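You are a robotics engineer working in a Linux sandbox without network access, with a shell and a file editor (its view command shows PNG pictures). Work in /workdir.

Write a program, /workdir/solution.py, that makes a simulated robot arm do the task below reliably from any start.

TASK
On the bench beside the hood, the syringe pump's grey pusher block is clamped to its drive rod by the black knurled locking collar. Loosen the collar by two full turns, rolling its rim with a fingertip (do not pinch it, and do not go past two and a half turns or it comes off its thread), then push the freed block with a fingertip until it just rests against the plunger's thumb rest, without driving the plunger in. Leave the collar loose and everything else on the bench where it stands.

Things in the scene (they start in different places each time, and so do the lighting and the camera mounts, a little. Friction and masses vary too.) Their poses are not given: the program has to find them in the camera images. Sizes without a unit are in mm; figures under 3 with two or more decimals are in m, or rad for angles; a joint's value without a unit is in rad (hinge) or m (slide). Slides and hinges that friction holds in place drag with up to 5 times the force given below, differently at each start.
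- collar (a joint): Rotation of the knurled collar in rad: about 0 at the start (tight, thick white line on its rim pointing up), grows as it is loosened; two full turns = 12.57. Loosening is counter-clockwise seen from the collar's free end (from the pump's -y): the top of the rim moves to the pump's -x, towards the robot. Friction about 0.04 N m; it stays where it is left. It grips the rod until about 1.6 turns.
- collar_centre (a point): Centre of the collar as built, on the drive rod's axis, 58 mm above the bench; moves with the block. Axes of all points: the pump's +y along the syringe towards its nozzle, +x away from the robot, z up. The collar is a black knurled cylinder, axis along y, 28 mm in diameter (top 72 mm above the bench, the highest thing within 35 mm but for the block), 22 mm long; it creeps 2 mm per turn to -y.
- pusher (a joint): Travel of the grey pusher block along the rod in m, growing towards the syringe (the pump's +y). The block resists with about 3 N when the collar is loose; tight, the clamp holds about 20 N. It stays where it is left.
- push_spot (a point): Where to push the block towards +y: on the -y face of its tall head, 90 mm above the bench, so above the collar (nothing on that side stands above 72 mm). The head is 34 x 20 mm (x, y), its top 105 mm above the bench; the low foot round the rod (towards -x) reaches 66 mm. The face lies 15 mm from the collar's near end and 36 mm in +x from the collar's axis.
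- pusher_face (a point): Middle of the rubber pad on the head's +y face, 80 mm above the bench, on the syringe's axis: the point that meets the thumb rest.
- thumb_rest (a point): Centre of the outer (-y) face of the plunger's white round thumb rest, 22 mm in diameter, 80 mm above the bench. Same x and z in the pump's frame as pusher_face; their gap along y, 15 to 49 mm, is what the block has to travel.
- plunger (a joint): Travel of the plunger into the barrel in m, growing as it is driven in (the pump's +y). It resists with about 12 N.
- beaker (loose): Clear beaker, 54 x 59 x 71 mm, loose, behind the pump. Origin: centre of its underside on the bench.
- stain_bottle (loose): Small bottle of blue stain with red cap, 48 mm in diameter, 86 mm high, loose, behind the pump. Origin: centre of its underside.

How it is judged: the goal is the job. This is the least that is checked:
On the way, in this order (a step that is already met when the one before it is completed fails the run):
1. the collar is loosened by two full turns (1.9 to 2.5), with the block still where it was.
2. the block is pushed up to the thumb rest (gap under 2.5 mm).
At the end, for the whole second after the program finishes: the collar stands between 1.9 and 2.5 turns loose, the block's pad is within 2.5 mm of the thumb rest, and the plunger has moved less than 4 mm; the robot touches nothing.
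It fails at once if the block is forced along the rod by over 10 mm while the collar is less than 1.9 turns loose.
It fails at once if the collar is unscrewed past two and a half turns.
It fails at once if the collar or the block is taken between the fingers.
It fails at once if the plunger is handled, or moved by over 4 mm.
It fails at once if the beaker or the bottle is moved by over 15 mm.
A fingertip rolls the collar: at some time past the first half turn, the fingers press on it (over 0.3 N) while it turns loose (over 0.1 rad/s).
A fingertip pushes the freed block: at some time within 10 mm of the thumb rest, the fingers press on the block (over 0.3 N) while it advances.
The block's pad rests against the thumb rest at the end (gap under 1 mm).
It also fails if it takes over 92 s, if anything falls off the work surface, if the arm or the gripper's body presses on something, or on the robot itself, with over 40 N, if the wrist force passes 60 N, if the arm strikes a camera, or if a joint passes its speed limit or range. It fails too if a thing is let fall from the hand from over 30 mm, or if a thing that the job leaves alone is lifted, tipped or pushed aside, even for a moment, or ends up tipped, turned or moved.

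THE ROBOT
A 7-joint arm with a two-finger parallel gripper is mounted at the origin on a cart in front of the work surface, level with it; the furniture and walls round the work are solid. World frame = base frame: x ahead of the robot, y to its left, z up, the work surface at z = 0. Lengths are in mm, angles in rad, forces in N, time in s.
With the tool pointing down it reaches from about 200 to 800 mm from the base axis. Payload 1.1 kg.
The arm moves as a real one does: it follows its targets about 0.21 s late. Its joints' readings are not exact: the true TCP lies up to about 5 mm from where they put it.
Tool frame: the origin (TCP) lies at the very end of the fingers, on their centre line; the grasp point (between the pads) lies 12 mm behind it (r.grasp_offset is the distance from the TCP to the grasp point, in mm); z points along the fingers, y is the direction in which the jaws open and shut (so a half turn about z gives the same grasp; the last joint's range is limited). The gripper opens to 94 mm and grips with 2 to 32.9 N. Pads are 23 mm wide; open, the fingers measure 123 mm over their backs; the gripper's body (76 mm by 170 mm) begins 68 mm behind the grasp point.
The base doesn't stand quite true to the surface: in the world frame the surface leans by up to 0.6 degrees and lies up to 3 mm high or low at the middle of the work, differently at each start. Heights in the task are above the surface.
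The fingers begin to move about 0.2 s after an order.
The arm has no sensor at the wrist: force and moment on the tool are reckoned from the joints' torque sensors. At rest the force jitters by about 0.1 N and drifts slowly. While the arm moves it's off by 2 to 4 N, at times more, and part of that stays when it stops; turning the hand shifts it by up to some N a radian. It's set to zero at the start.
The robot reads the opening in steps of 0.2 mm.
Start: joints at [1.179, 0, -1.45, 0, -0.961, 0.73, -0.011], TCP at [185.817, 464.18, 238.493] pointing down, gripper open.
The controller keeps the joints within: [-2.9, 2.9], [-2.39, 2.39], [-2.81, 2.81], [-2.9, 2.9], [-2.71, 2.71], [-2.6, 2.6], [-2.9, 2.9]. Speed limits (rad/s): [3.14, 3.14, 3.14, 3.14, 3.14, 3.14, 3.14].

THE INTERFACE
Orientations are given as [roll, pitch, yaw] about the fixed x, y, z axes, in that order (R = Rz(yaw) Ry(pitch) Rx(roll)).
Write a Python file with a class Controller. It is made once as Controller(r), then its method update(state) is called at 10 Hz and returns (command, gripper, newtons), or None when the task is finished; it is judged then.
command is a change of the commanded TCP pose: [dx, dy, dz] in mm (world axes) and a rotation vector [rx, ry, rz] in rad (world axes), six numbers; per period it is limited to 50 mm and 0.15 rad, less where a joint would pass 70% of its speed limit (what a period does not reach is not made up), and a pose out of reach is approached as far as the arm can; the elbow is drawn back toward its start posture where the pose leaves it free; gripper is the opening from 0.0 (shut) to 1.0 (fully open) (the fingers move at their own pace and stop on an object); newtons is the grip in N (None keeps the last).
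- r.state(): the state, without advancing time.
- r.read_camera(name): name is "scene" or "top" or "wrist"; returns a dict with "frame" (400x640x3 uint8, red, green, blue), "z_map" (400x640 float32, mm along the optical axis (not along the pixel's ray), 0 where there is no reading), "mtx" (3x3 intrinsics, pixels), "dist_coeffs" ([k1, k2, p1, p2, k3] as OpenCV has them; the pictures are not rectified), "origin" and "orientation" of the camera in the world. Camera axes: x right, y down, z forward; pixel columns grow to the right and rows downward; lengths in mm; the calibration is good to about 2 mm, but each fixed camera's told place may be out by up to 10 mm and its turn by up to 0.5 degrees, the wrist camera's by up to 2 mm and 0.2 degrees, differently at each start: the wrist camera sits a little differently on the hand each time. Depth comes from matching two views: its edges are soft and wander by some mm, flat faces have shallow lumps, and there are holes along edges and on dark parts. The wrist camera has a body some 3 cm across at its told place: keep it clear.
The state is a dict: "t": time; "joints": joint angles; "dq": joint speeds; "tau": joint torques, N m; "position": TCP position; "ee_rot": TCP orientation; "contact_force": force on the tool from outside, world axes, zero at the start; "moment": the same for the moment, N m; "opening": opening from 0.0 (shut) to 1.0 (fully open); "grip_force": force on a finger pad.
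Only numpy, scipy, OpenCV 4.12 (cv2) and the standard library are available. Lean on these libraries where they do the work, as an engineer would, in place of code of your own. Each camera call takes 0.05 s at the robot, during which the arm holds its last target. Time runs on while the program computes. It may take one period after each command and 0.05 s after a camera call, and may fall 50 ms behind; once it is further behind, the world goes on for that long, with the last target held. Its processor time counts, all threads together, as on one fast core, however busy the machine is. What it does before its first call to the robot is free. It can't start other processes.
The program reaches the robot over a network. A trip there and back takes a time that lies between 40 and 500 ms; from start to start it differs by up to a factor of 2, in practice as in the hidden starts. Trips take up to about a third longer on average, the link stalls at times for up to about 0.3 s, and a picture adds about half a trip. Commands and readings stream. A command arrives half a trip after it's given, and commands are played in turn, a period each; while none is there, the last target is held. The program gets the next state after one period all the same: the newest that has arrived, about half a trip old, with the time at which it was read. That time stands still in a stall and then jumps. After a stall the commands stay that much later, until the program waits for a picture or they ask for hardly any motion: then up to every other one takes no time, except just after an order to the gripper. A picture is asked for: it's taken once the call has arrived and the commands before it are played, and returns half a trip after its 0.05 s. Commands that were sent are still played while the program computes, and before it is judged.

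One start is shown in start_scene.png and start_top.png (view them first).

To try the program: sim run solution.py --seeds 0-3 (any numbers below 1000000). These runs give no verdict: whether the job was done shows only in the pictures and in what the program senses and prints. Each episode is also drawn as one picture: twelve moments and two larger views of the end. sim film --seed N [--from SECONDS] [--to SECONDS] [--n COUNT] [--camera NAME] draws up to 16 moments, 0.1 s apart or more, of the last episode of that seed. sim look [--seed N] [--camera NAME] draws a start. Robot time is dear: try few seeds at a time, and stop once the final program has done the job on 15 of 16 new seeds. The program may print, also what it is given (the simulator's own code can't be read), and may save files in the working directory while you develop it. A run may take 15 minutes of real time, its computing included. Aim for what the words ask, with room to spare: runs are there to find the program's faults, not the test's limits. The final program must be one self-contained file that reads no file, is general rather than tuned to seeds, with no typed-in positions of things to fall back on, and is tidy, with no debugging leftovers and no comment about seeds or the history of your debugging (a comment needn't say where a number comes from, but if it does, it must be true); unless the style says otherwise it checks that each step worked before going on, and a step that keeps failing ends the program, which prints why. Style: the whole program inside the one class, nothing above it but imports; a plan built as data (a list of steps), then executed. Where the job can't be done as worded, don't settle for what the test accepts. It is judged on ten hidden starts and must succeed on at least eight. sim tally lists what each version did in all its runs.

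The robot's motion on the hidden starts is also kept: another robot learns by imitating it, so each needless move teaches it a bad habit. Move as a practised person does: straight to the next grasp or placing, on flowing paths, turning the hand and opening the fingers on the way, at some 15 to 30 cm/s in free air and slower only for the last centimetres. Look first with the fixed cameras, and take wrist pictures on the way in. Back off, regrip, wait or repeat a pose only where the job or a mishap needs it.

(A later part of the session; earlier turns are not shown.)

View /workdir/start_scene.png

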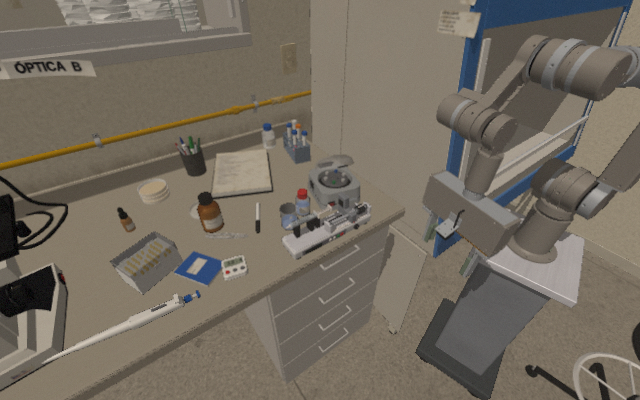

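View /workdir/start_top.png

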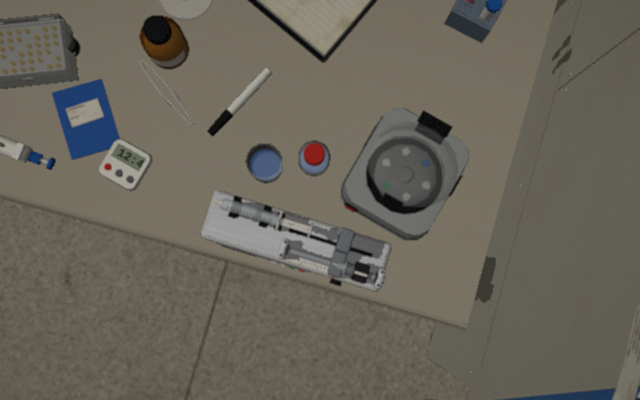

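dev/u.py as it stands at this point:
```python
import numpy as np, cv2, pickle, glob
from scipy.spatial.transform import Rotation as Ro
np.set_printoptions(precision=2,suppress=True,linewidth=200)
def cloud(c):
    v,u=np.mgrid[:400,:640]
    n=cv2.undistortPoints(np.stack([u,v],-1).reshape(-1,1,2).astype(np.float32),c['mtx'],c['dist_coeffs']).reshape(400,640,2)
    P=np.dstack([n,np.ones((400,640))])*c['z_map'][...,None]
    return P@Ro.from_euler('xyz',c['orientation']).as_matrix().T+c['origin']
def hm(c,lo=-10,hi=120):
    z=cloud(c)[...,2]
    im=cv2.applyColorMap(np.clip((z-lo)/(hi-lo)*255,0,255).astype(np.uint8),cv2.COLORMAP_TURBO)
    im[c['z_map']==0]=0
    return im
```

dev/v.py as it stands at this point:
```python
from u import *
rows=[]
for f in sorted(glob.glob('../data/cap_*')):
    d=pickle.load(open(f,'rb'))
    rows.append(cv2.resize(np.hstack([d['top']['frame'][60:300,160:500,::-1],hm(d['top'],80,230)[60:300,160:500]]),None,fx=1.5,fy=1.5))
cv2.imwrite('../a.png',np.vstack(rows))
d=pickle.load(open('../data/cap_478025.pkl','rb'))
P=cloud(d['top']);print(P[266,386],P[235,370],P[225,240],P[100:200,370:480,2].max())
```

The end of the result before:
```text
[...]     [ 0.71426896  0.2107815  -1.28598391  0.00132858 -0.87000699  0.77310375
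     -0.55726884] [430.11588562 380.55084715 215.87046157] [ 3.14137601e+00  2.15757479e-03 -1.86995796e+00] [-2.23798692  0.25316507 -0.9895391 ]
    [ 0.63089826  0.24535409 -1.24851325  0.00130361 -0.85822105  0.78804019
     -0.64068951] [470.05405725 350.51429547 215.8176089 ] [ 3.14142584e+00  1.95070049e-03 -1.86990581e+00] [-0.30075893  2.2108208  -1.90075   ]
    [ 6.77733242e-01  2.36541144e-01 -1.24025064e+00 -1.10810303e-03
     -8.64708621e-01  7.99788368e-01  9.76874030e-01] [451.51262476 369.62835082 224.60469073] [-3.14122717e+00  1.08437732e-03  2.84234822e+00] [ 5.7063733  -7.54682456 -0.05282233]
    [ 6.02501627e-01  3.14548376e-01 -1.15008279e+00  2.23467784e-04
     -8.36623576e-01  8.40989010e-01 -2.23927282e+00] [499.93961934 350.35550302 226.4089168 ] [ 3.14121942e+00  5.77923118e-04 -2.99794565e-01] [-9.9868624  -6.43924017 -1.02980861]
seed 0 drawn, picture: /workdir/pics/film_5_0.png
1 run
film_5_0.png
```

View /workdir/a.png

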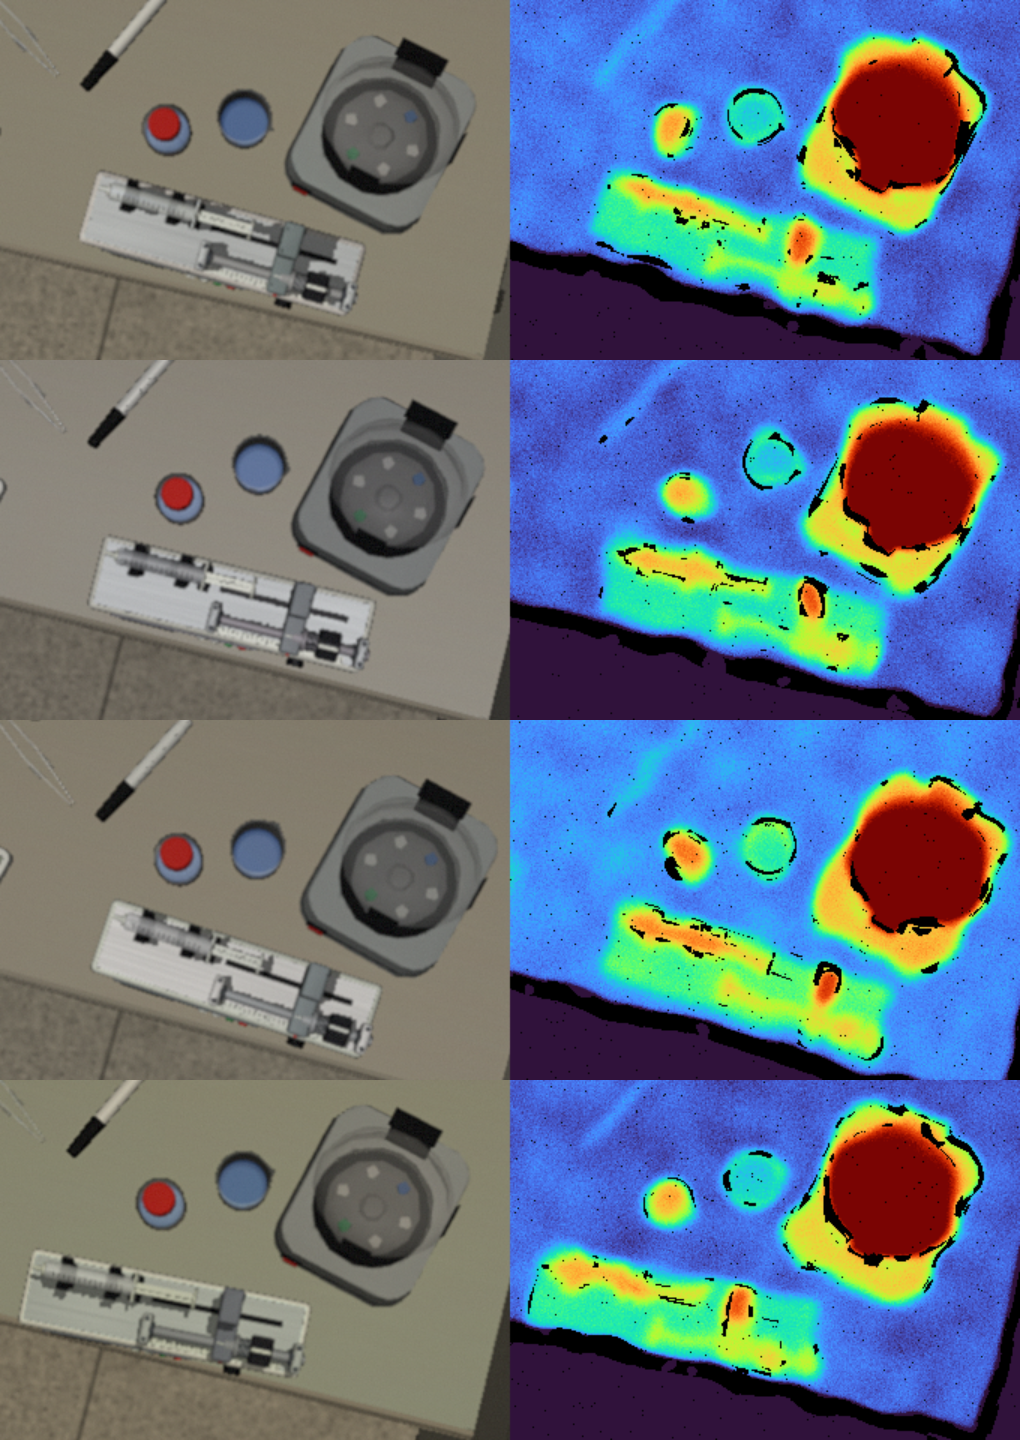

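```bash
cd /workdir/dev; cat > v.py <<'E'
from u import *
log,pics=pickle.load(open('../data/look.pkl','rb'))
cv2.imwrite('../a.png',np.vstack([np.hstack([w['frame'][...,::-1],hm(w,90,240),cv2.resize(s['frame'][120:280,210:466,::-1],(640,400))]) for w,s,st in pics]))
cv2.imwrite('../b.png',cv2.resize(pics[2][0]['frame'][40:290,200:480,::-1],None,fx=4,fy=4,interpolation=cv2.INTER_CUBIC))
for st,p in log[:80]: print(round(st['t'],3),p,st['position'],st['contact_force'],st['moment'],st['tau'])
E
python3 v.py
```

View /workdir/a.png

View /workdir/b.png

View /workdir/pics/film_5_0.png

```text
0.0 [185.63 463.8  237.69] [185.63 463.8  237.69] [0. 0. 0.] [-0. -0. -0.] [ -0.03 -15.73  20.55  -0.46   1.35  -0.     0.  ]
0.075 [187.54 463.12 237.86] [185.6  463.78 237.67] [-0.01  0.   -0.05] [-0.   -0.01  0.01] [ -0.02 -15.73  20.91  -0.47   1.36  -0.     0.  ]
0.183 [193.03 461.18 238.32] [185.62 463.76 237.66] [0.01 0.04 0.05] [0.   0.   0.01] [ -3.91 -15.73  21.73  -0.48   1.38   0.03  -0.18]
0.267 [201.69 458.11 239.05] [185.7  463.75 237.68] [-0.55 -0.24  0.03] [-0.05  0.05 -0.02] [-11.66 -15.33  23.21  -0.43   1.56   0.06  -0.22]
0.375 [213.12 454.05 240.01] [189.61 462.79 238.53] [-1.42 -0.83 -0.06] [-0.15  0.21 -0.08] [-12.56 -13.36  22.81  -0.77   2.01   0.28  -0.28]
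0.475 [226.93 449.15 241.18] [196.27 460.69 239.9 ] [-1.49 -0.94 -1.79] [-0.1   0.31 -0.08] [-12.05 -10.85  23.51  -0.94   2.34   0.35  -0.3 ]
0.575 [242.73 443.54 242.51] [204.74 457.48 241.51] [-1.46  0.27 -2.41] [ 0.09  0.3  -0.04] [-13.51  -4.63  23.82  -1.12   2.31   0.7   -0.25]
0.675 [260.11 437.37 243.98] [216.17 453.17 242.71] [-1.45  0.13 -1.24] [ 0.05  0.28 -0.03] [-13.76  -4.78  23.21  -1.07   2.91   0.65  -0.26]
0.775 [278.69 430.79 245.55] [229.87 447.92 243.35] [-1.94  1.49 -1.59] [0.31 0.37 0.  ] [-14.29  -5.93  23.39  -1.51   2.68   0.94  -0.22]
0.883 [298.05 423.91 247.18] [247.01 442.05 244.7 ] [-1.44  0.28  0.31] [ 0.02  0.22 -0.02] [-13.93  -4.66  22.78  -0.99   2.87   0.66  -0.26]
0.975 [317.81 416.9  248.85] [262.88 436.5  246.08] [-0.48  0.99 -0.77] [0.19 0.12 0.03] [-13.76  -5.11  23.06  -0.9    2.58   0.97  -0.21]
1.083 [337.58 409.89 250.51] [282.82 429.51 247.78] [-1.29  0.27 -0.83] [ 0.07  0.24 -0.03] [-13.77  -5.34  23.55  -1.     3.01   0.66  -0.25]
1.183 [356.94 403.02 252.15] [302.03 422.73 249.42] [-1.09  1.34 -0.78] [0.26 0.23 0.04] [-13.88  -5.61  23.26  -1.2    2.66   0.95  -0.2 ]
1.283 [375.51 396.43 253.72] [321.59 415.8  251.08] [-1.37  0.07  0.97] [-0.01  0.2  -0.03] [-13.22  -5.13  22.84  -0.85   3.     0.57  -0.26]
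1.375 [392.9  390.26 255.18] [339.44 409.44 252.58] [-2.24  0.43 -1.27] [ 0.11  0.45 -0.05] [-13.35  -6.83  24.1   -1.28   3.37   0.45  -0.28]
1.483 [408.69 384.66 256.51] [360.08 402.05 254.32] [-1.54  0.79 -1.36] [ 0.18  0.31 -0.01] [-12.73  -7.65  23.88  -1.12   3.11   0.67  -0.23]
1.583 [422.51 379.76 257.68] [378.28 395.5  255.84] [-1.46  1.25 -0.65] [ 0.23  0.3  -0.01] [-12.44  -8.06  23.37  -1.17   2.99   0.72  -0.22]
1.675 [433.94 375.7  258.64] [393.84 389.9  257.13] [-1.06  2.36 -1.86] [0.45 0.25 0.07] [-12.29  -9.55  23.48  -1.42   2.67   1.05  -0.16]
1.775 [442.6  372.63 259.38] [409.28 384.29 258.37] [-0.54  1.58 -2.57] [0.32 0.22 0.04] [-11.16 -10.54  23.84  -1.02   2.93   0.93  -0.18]
1.883 [448.08 370.68 259.84] [423.93 379.26 259.38] [-0.68  1.2  -2.03] [0.28 0.24 0.03] [-10.5  -11.52  23.31  -0.85   2.97   0.82  -0.19]
1.967 [450. 370. 260.] [433.2  376.04 259.8 ] [-0.07  2.24 -1.81] [0.45 0.12 0.09] [-10.19 -12.45  22.62  -0.89   2.52   1.15  -0.13]
2.083 [450. 370. 260.] [442.68 372.67 260.24] [-1.33  1.65 -2.6 ] [0.38 0.36 0.03] [ -9.59 -13.99  23.14  -0.92   3.09   0.75  -0.18]
2.183 [450. 370. 260.] [447.34 371.03 260.51] [-1.3   2.26 -3.18] [0.47 0.37 0.06] [ -9.52 -14.35  23.28  -0.92   3.04   0.83  -0.16]
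2.283 [450. 370. 260.] [449.28 370.33 260.71] [-2.63  2.49 -2.85] [0.51 0.57 0.03] [-10.49 -13.3   23.53  -1.17   3.31   0.61  -0.18]
2.383 [450. 370. 260.] [449.92 370.16 260.89] [-2.59  2.28 -3.32] [0.48 0.58 0.02] [-10.64 -12.96  23.95  -0.94   3.43   0.55  -0.18]
2.475 [450. 370. 260.] [450.11 370.15 260.95] [-2.6   2.19 -3.3 ] [0.46 0.58 0.01] [-10.72 -12.74  23.96  -0.79   3.44   0.55  -0.18]
2.85 [449.86 370.07 259.67] [450.32 370.16 260.84] [-2.49  2.   -3.27] [0.42 0.56 0.02] [-10.59 -12.77  24.03  -0.2    3.44   0.54  -0.19]
2.95 [449.44 370.28 258.74] [450.35 370.17 260.82] [-2.35  2.09 -3.22] [0.44 0.52 0.04] [-10.45 -12.84  23.54  -0.05   3.4    0.53  -0.17]
3.058 [448.79 370.61 257.27] [450.4  370.18 260.83] [-2.13  2.08 -3.35] [0.46 0.49 0.03] [ -9.64 -13.71  21.67   0.12   3.33   0.28  -0.12]
3.15 [447.92 371.04 255.32] [450.44 370.21 260.86] [-2.06  1.94 -3.51] [0.43 0.49 0.03] [ -8.05 -15.23  18.14   0.29   3.38  -0.45  -0.03]
3.25 [446.88 371.56 252.97] [450.48 370.86 260.85] [-1.88  1.61 -2.69] [0.35 0.44 0.01] [ -5.13 -17.43  11.26  -0.03   3.41  -1.01   0.17]
3.35 [445.68 372.16 250.28] [450.89 371.18 259.42] [-2.07  1.4  -1.71] [0.29 0.46 0.02] [ -1.2  -20.8    9.85   0.01   3.29  -1.08   0.21]
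3.458 [444.37 372.82 247.32] [449.99 370.48 254.93] [-2.86  1.85 -0.76] [ 0.34  0.51 -0.01] [  4.21 -25.53  10.27  -0.31   3.35  -1.14   0.21]
3.558 [442.96 373.52 244.16] [449.07 369.9  250.58] [-2.84  1.82 -0.96] [0.36 0.52 0.  ] [  8.51 -32.05  10.42  -0.52   3.33  -1.13   0.21]
3.65 [441.5  374.25 240.86] [447.3  370.75 247.04] [-2.43  1.16 -1.96] [ 0.24  0.49 -0.01] [  7.98 -34.74  11.22  -0.23   3.48  -1.18   0.19]
3.758 [440.  375.  237.5] [444.97 372.36 244.59] [-2.2   1.27 -2.12] [ 0.28  0.46 -0.01] [  7.57 -33.01  10.88  -0.29   3.36  -1.1    0.2 ]
3.85 [438.5  375.75 234.14] [443.16 373.64 242.61] [-2.26  0.07 -1.11] [ 0.03  0.42 -0.06] [  8.05 -31.91  10.55   0.07   3.56  -1.33   0.15]
3.95 [437.04 376.48 230.84] [441.3  374.79 239.9 ] [-2.6   0.58 -0.99] [ 0.13  0.48 -0.06] [  7.65 -31.84  10.53  -0.26   3.53  -1.32   0.16]
4.05 [435.63 377.18 227.68] [439.59 375.71 236.77] [-2.56  1.79 -0.86] [0.33 0.47 0.02] [  7.06 -31.84  10.23  -0.72   3.18  -1.05   0.21]
4.158 [434.32 377.84 224.72] [437.9  376.59 233.29] [-1.81  1.79 -0.34] [0.34 0.32 0.03] [  7.26 -31.62   9.84  -0.63   2.86  -0.86   0.24]
4.258 [433.12 378.44 222.03] [436.43 377.33 230.11] [-0.46  1.05 -0.6 ] [0.2  0.12 0.03] [  8.09 -31.72   9.84  -0.15   2.72  -0.73   0.24]
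4.358 [432.08 378.96 219.68] [435.07 378.01 227.08] [-1.57  0.92 -2.16] [ 0.21  0.36 -0.01] [  7.8  -32.66  11.04  -0.51   3.24  -1.03   0.2 ]
4.458 [431.22 379.39 217.73] [433.82 378.65 224.31] [-1.21  0.7  -1.68] [ 0.17  0.28 -0.  ] [  7.99 -32.38  10.79  -0.42   3.11  -0.96   0.2 ]
4.558 [430.56 379.72 216.26] [432.71 379.18 221.83] [-1.24  0.64 -1.01] [ 0.12  0.28 -0.02] [  7.99 -31.94  10.54  -0.45   3.11  -1.01   0.2 ]
4.658 [430.14 379.93 215.33] [431.76 379.65 219.69] [-2.1   0.37 -0.92] [ 0.1   0.39 -0.04] [  7.74 -31.96  10.84  -0.68   3.37  -1.21   0.16]
4.742 [430. 380. 215.] [431.13 379.98 218.28] [-2.    0.54 -0.78] [ 0.11  0.37 -0.02] [  7.67 -31.81  10.73  -0.74   3.26  -1.14   0.17]
4.85 [430. 380. 215.] [430.54 380.26 216.93] [-1.9   0.24 -0.99] [ 0.08  0.35 -0.04] [  7.72 -31.88  10.91  -0.76   3.31  -1.18   0.17]
4.958 [430. 380. 215.] [430.23 380.43 216.21] [-2.15  0.63 -1.35] [ 0.14  0.41 -0.04] [  7.49 -32.11  11.1   -1.02   3.34  -1.18   0.18]
5.058 [430. 380. 215.] [430.12 380.52 215.98] [-2.04  0.47 -1.27] [ 0.1   0.4  -0.03] [  7.63 -32.01  10.95  -1.02   3.33  -1.19   0.18]
5.15 [430. 380. 215.] [430.12 380.53 215.91] [-2.24  0.38 -1.15] [ 0.07  0.41 -0.04] [  7.63 -31.98  10.95  -1.11   3.39  -1.24   0.17]
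5.258 [430. 380. 215.] [430.12 380.55 215.87] [-2.24  0.25 -0.99] [ 0.07  0.43 -0.06] [  7.67 -31.89  10.9   -1.18   3.38  -1.27   0.15]
5.608 [430.29 379.78 215.  ] [430.12 380.57 215.82] [-2.19  0.34 -1.  ] [ 0.07  0.43 -0.05] [  7.65 -31.79  10.91  -1.47   3.24  -1.25   0.16]
5.7 [431.12 379.16 215.  ] [430.11 380.58 215.82] [-2.32  0.36 -1.07] [ 0.07  0.43 -0.04] [  7.2  -31.56  11.03  -1.54   3.23  -1.26   0.14]
5.808 [432.43 378.18 215.  ] [430.12 380.57 215.84] [-2.19  0.46 -1.12] [ 0.08  0.44 -0.04] [  5.03 -30.59  11.54  -1.65   3.22  -1.21   0.02]
5.908 [434.16 376.88 215.  ] [430.12 380.56 215.82] [-2.24  0.38 -1.11] [ 0.07  0.42 -0.06] [  0.98 -28.8   12.58  -1.71   3.27  -1.11  -0.26]
6.008 [436.25 375.31 215.  ] [430.12 380.57 215.83] [-2.21  0.58 -1.14] [ 0.12  0.43 -0.03] [ -5.93 -25.85  14.33  -1.86   3.32  -0.86  -0.24]
6.108 [438.64 373.52 215.  ] [430.32 380.38 215.85] [-2.47  1.05 -1.36] [ 0.21  0.48 -0.02] [-12.34 -21.6   17.1   -2.13   3.52  -0.5   -0.23]
6.208 [441.27 371.55 215.  ] [432.36 378.59 215.95] [-1.64  0.61 -1.58] [ 0.14  0.33 -0.02] [-10.87 -15.67  20.77  -1.89   3.18   0.01  -0.24]
6.308 [444.08 369.44 215.  ] [435.13 375.81 215.99] [-2.24  1.28 -2.02] [0.3  0.42 0.01] [-10.99  -9.21  24.62  -2.34   3.17   0.73  -0.2 ]
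6.408 [447.01 367.24 215.  ] [438.41 373.21 216.32] [-1.41  0.93 -1.28] [0.2  0.3  0.01] [-10.4  -10.48  23.18  -2.09   3.14   0.59  -0.21]
6.508 [450. 365. 215.] [442.08 371.13 216.23] [-2.19  1.08 -0.58] [ 0.2   0.39 -0.01] [-10.71 -10.9   22.84  -2.37   3.14   0.5   -0.22]
6.6 [452.99 362.76 215.  ] [445.06 369.03 215.96] [-2.02  1.   -0.56] [ 0.19  0.37 -0.01] [-10.63 -11.11  22.93  -2.38   3.17   0.5   -0.22]
6.7 [455.92 360.56 215.  ] [448.18 366.77 215.74] [-1.77  2.41 -1.03] [0.44 0.34 0.05] [-11.2  -11.38  22.81  -2.82   2.81   0.81  -0.16]
6.808 [458.73 358.45 215.  ] [451.53 364.39 215.73] [-3.15  2.17 -1.4 ] [0.42 0.6  0.01] [-11.62 -11.61  23.41  -3.22   3.32   0.42  -0.2 ]
6.892 [461.36 356.48 215.  ] [454.   362.55 215.75] [-2.91  2.77 -1.04] [0.52 0.56 0.04] [-11.79 -11.5   23.1   -3.38   3.09   0.61  -0.16]
7.0 [463.75 354.69 215.  ] [457.13 360.23 215.78] [-3.43  2.4  -1.44] [0.43 0.64 0.02] [-11.59 -11.75  23.5   -3.38   3.41   0.36  -0.21]
7.1 [465.84 353.12 215.  ] [459.84 358.21 215.79] [-3.55  2.42 -1.17] [ 0.42  0.66 -0.  ] [-11.59 -11.66  23.37  -3.49   3.41   0.34  -0.21]
7.2 [467.57 351.82 215.  ] [462.35 356.33 215.78] [-2.66  3.05 -1.01] [0.54 0.49 0.06] [-11.53 -11.58  22.87  -3.54   2.98   0.67  -0.16]
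7.292 [468.88 350.84 215.  ] [464.4  354.75 215.76] [-2.26  2.15 -1.58] [0.39 0.43 0.03] [-10.8  -12.01  23.21  -3.21   3.12   0.6   -0.18]
7.4 [469.71 350.22 215.  ] [466.5  353.19 215.78] [-1.9   1.29 -1.46] [0.27 0.39 0.  ] [-10.24 -12.09  23.26  -2.99   3.19   0.53  -0.2 ]
7.5 [470. 350. 215.] [468.03 352.06 215.8 ] [-1.12  1.19 -1.57] [0.25 0.28 0.02] [ -9.83 -12.22  23.07  -2.86   2.98   0.71  -0.19]
7.608 [470. 350. 215.] [469.18 351.16 215.78] [-0.79  1.76 -1.71] [0.35 0.21 0.06] [ -9.81 -12.36  22.94  -3.01   2.79   0.86  -0.16]
7.708 [470. 350. 215.] [469.77 350.74 215.8 ] [-0.57  2.   -1.93] [0.39 0.19 0.08] [ -9.83 -12.47  22.93  -3.11   2.66   0.97  -0.14]
7.808 [470. 350. 215.] [470.   350.56 215.82] [-0.34  2.13 -2.08] [0.43 0.15 0.08] [ -9.95 -12.42  22.9   -3.18   2.58   1.04  -0.12]
7.9 [470. 350. 215.] [470.05 350.52 215.82] [-0.35  2.22 -1.96] [0.43 0.11 0.08] [ -9.96 -12.29  22.83  -3.21   2.56   1.06  -0.13]
8.0 [470. 350. 215.] [470.05 350.51 215.82] [-0.3   2.21 -1.9 ] [0.42 0.13 0.09] [ -9.95 -12.29  22.85  -3.26   2.57   1.04  -0.13]
8.342 [469.86 350.14 215.07] [470.34 350.16 215.8 ] [-0.73  1.97 -1.38] [0.35 0.17 0.06] [ -9.97 -12.04  22.8   -2.87   2.69   0.92  -0.15]
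8.442 [469.44 350.56 215.28] [470.35 350.14 215.82] [-0.78  1.96 -1.5 ] [0.37 0.18 0.07] [ -9.74 -12.13  22.8   -2.81   2.69   0.91   0.17]
8.542 [468.79 351.21 215.61] [470.34 350.14 215.79] [-0.43  2.26 -1.45] [0.43 0.15 0.09] [ -8.83 -12.51  22.74  -2.76   2.51   1.06   0.3 ]
8.65 [467.92 352.08 216.04] [470.34 350.15 215.8 ] [-0.84  1.52 -1.27] [0.3  0.21 0.03] [ -6.29 -13.23  22.98  -2.54   2.65   0.93   0.27]
```

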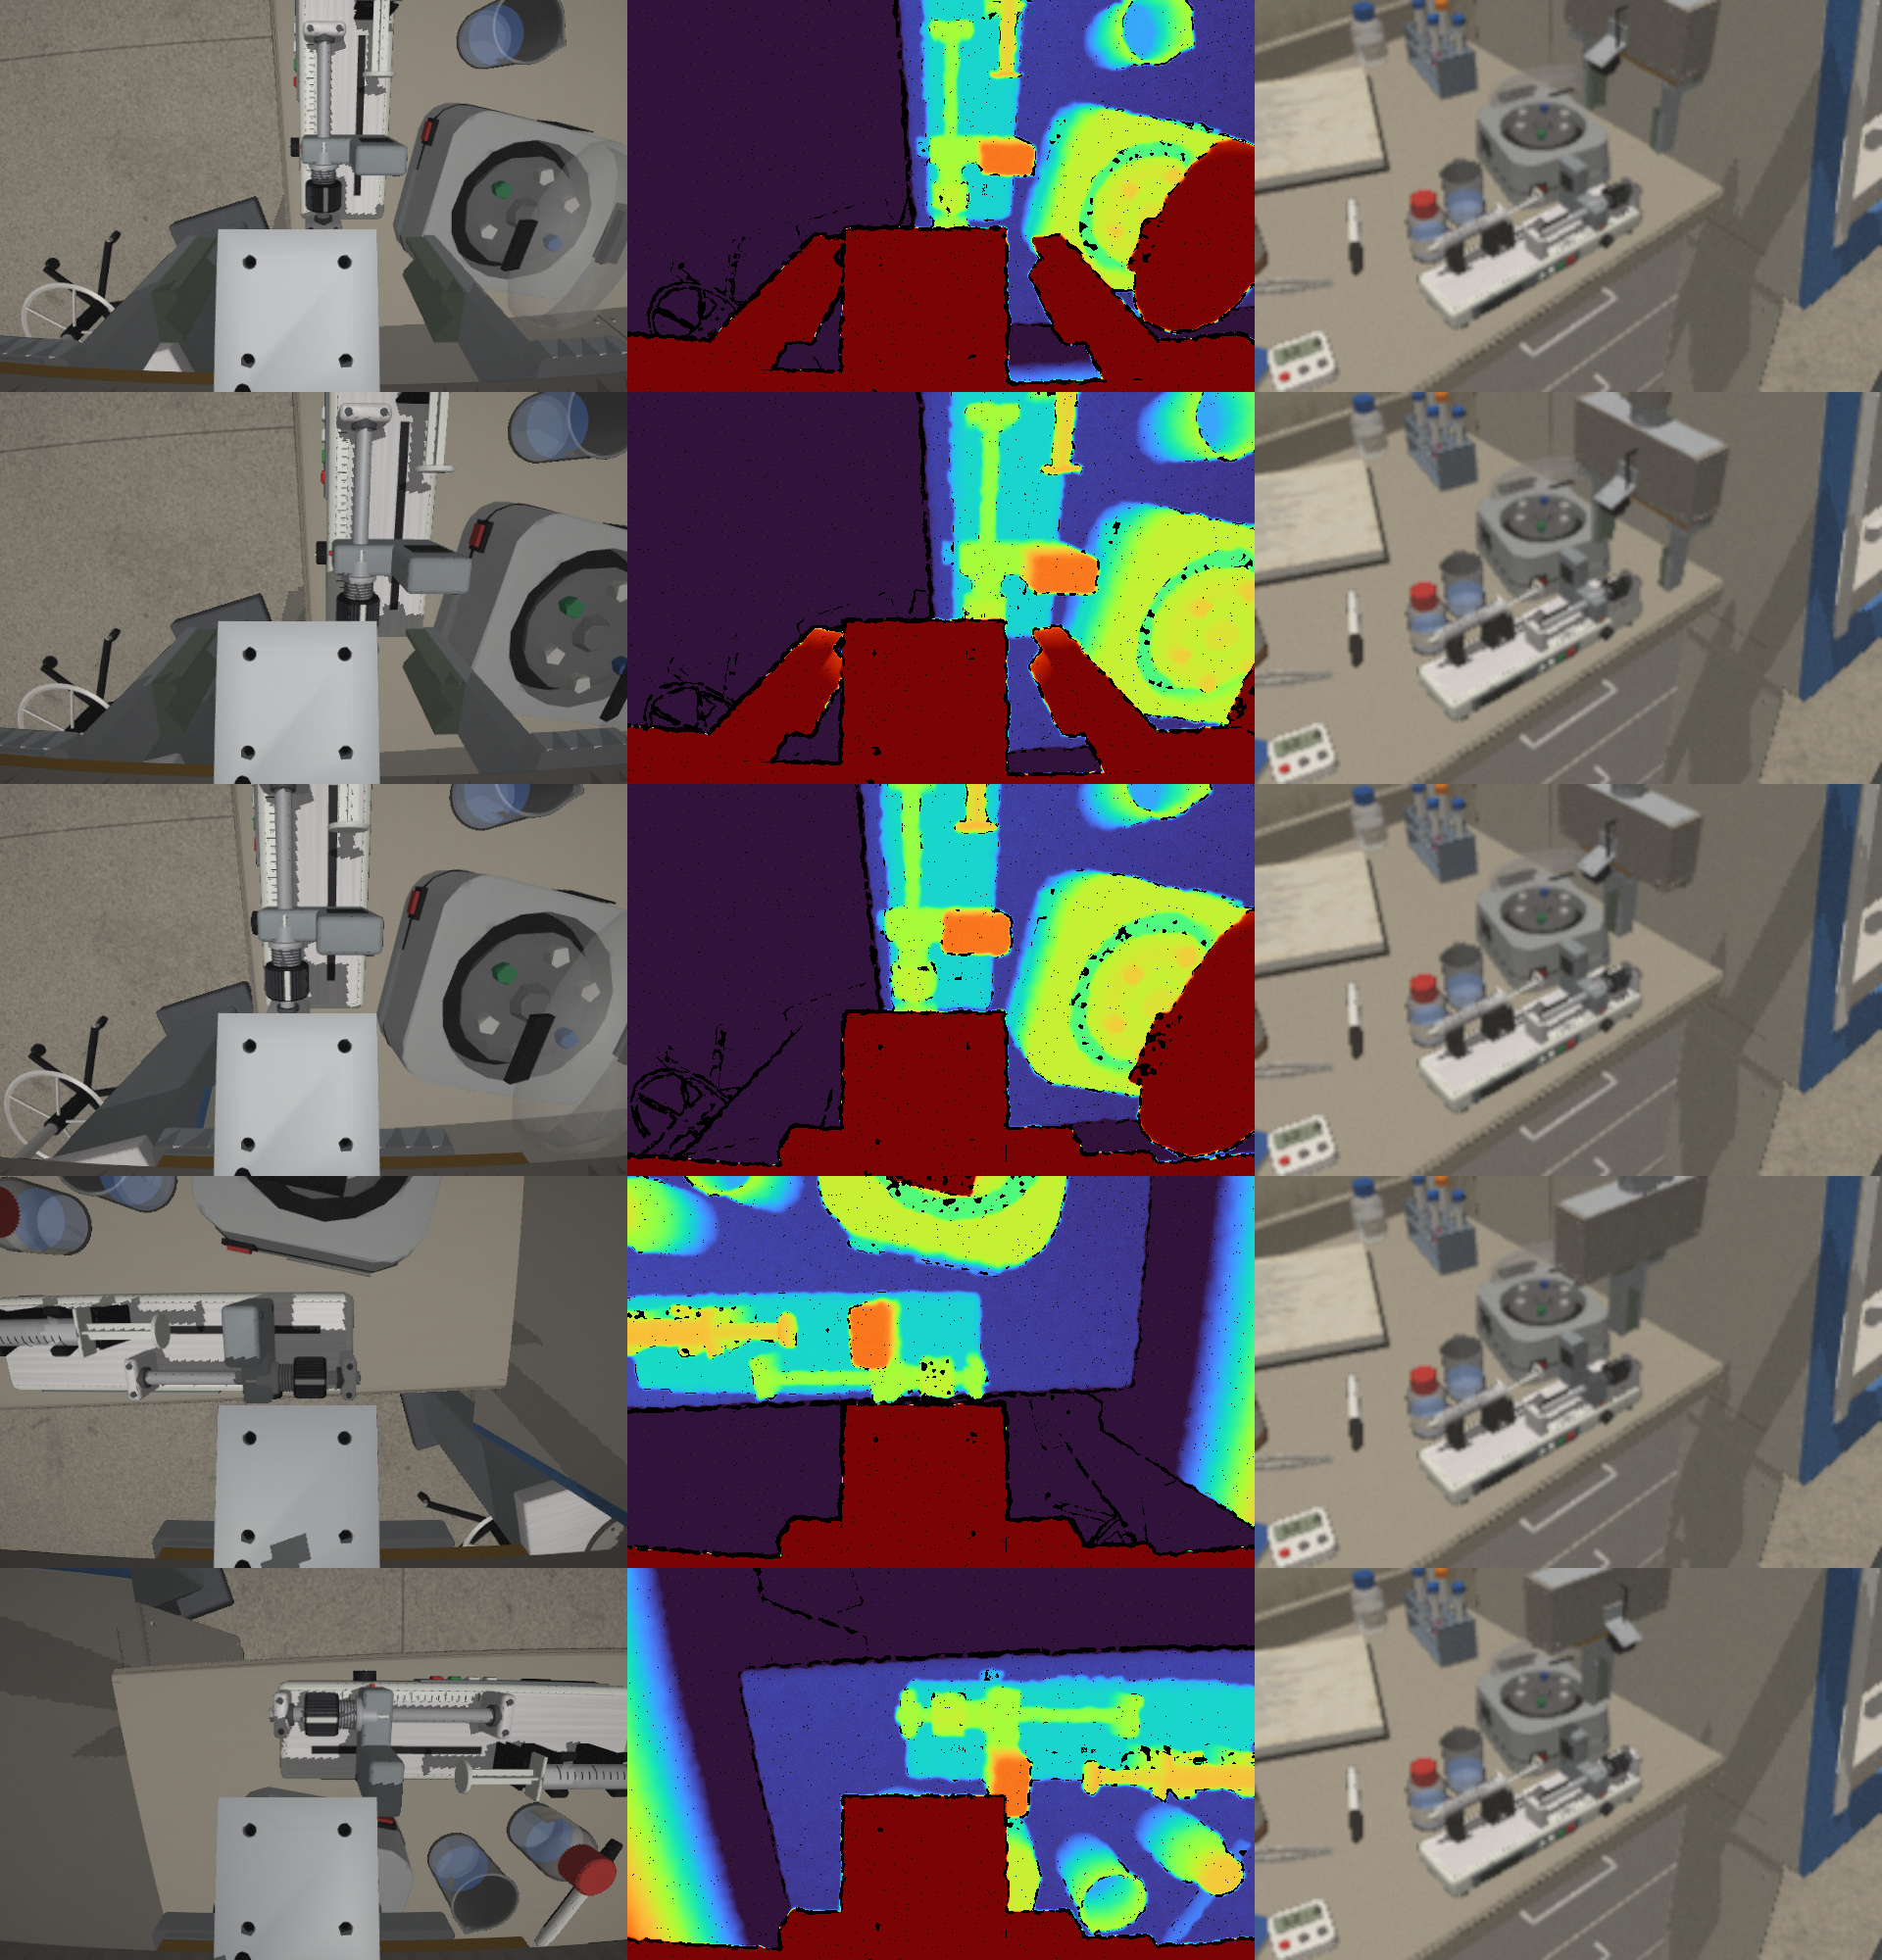

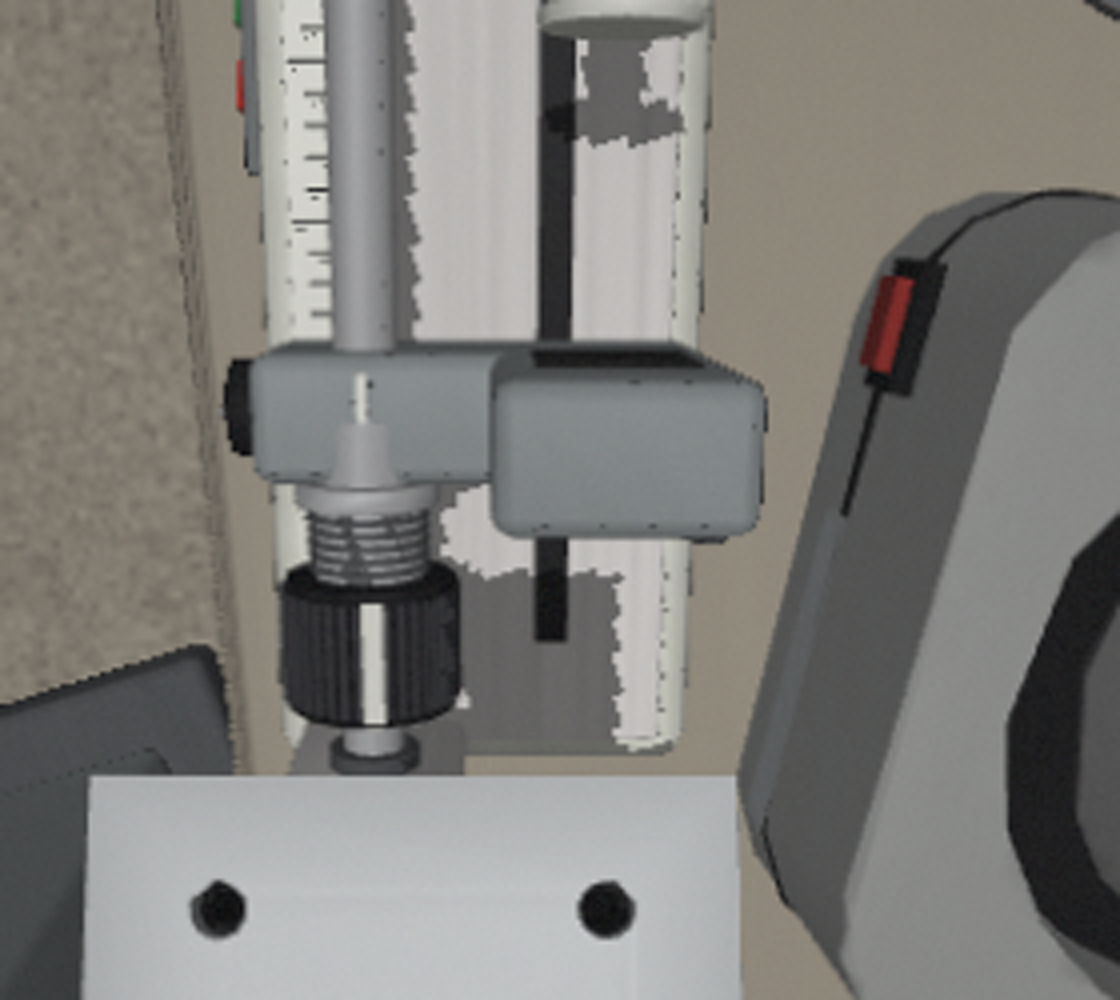

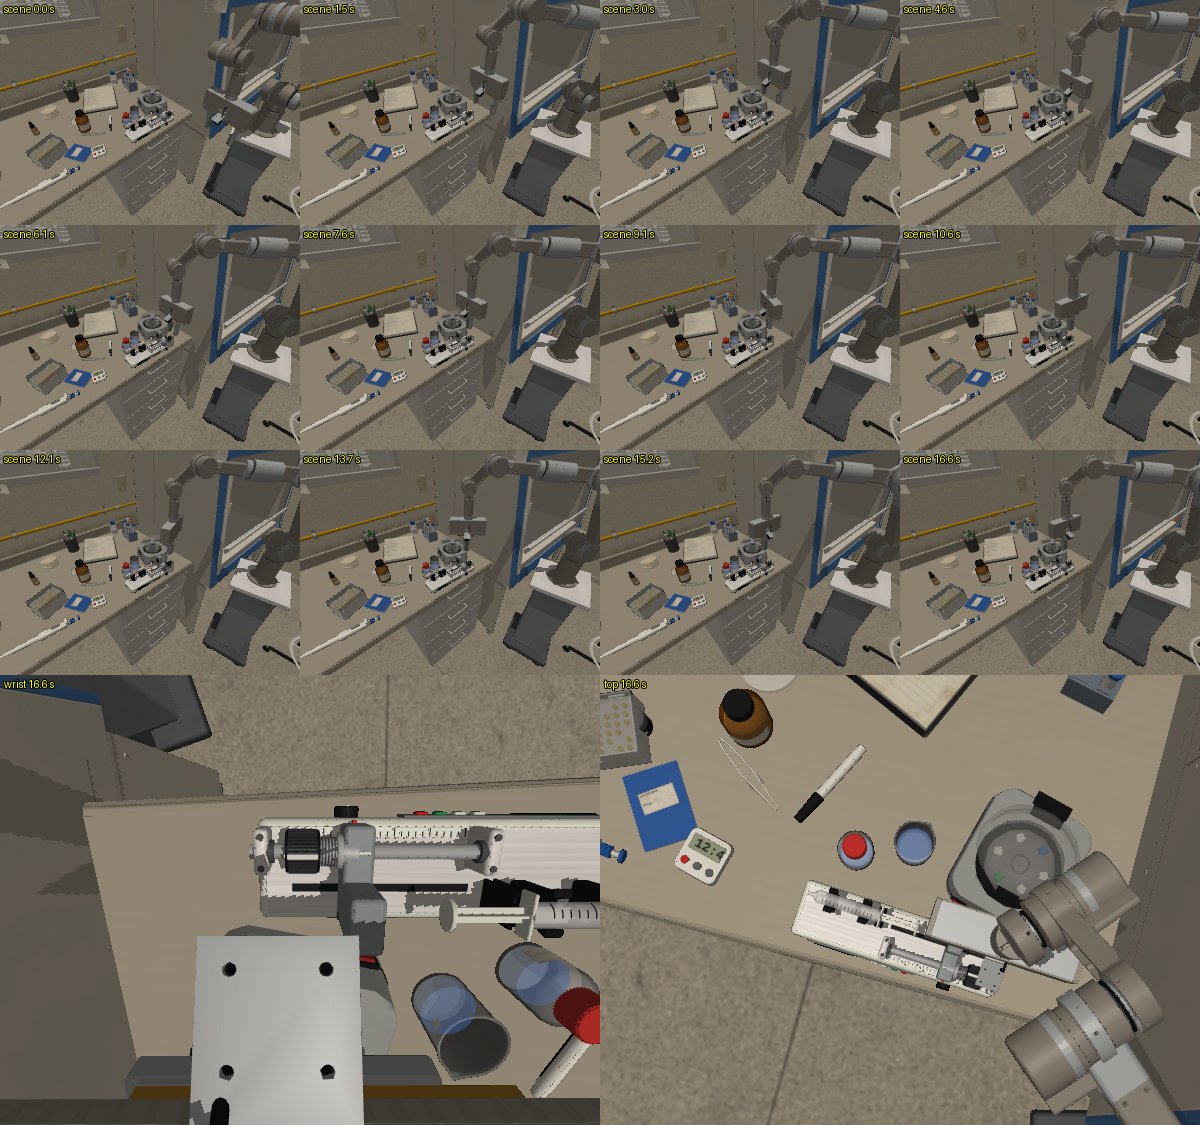

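```bash
cd /workdir/dev; cat > v.py <<'E'
from u import *
log,pics=pickle.load(open('../data/look.pkl','rb'))
def plot(a,b,col,ra,rb,k):
    im=np.full((int((rb[1]-rb[0])*k),int((ra[1]-ra[0])*k),3),(255,220,200),np.uint8)
    for g in range(ra[0],ra[1],10):
        cv2.line(im,(int((g-ra[0])*k),0),(int((g-ra[0])*k),3000),(200,170,150)); 
        if k>4 or g%20==0: cv2.putText(im,str(g),(int((g-ra[0])*k),10),0,.35,(0,0,255))
    for g in range(rb[0],rb[1],10): cv2.line(im,(0,int((rb[1]-g)*k)),(3000,int((rb[1]-g)*k)),(200,170,150)); cv2.putText(im,str(g),(0,int((rb[1]-g)*k)),0,.35,(0,0,255))
    for x,y,c in zip(a,b,col):
        if ra[0]+5<x<ra[1] and rb[0]<y<rb[1]-4: cv2.circle(im,(int((x-ra[0])*k),int((rb[1]-y)*k)),1,[int(t) for t in c[::-1]],-1)
    return im
allp=[];allc=[]
for w,s,st in pics:
    P=cloud(w); ok=w['z_map']>0
    m=ok&(abs(P[...,2]-201)<4)&(np.hypot(P[...,0]-505,P[...,1]-390)<40)
    rect=cv2.minAreaRect(P[m][:,:2].astype(np.float32))
    b=ok&(abs(P[...,2]-96)<6); d=ok&(abs(P[...,2]-130)<6)
    print(rect,np.median(P[m][:,2]),np.median(P[b][:,2]),np.median(P[d][:,2]))
    R=Ro.from_euler('xyz',st['ee_rot']).as_matrix();T=(P-st['position'])@R
    k=ok&~((T[...,2]<5)&(abs(T[...,1])<80)&(abs(T[...,0])<70))
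    allp.append(P[k]);allc.append(w['frame'][k])
P=np.vstack(allp);C=np.vstack(allc)
Q=(P-[*rect[0],96])@Ro.from_euler('z',-0.31).as_matrix()+[36,26+10,0]
o=np.argsort(Q[:,2]);Q=Q[o];C=C[o];k=Q[:,2]>-10;Q=Q[k];C=C[k]
a=plot(Q[:,1],Q[:,0],C,(-120,260),(-50,200),3.5)
k=(Q[:,0]<60);b=plot(Q[k,1],Q[k,2],C[k],(-120,260),(-10,120),3.5)
k=abs(Q[:,1])<100;c=plot(Q[k,0],Q[k,2],C[k],(-120,260),(-10,220),3.5)
cv2.imwrite('../a.png',np.vstack([a,b,c]))
w,s,st=pics[0];R=Ro.from_euler('xyz',st['ee_rot']).as_matrix();T=(cloud(w)-st['position'])@R
k=(w['z_map']>0)&(T[...,2]<10)&(T[...,2]>-90)&(T[...,1]<-30)&(T[...,1]>-80)
T=T[k];C=w['frame'][k]
cv2.imwrite('../b.png',np.hstack([plot(T[:,1],-T[:,2],C,(-80,-30),(-10,90),8),plot(T[:,0],-T[:,2],C,(-30,30),(-10,90),8),cv2.resize(w['frame'][220:380,390:550,::-1],(800,800),interpolation=cv2.INTER_CUBIC)]))
E
python3 v.py
```

View /workdir/a.png

View /workdir/b.png

```text
((503.5255126953125, 392.5952453613281), (19.96124267578125, 34.680233001708984), 72.3396987915039) 204.01444412029124 98.36110671933821 134.32412876501866
((499.33258056640625, 378.41851806640625), (50.60388946533203, 35.777923583984375), 70.61405181884766) 203.87736778310727 98.7284334849239 134.24130335920464
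((504.0859375, 392.0517883300781), (20.97422218322754, 34.69712829589844), 70.5256118774414) 204.1975819726938 98.54813011482918 134.50280302090678
((503.10382080078125, 393.2759704589844), (22.06839370727539, 36.17539978027344), 68.9237289428711) 204.10107136299993 99.02331279823468 134.0529972311079
((508.0845642089844, 387.13848876953125), (54.08848571777344, 47.726593017578125), 30.835527420043945) 204.17755373251094 99.28237488010342 134.34090661127567
```

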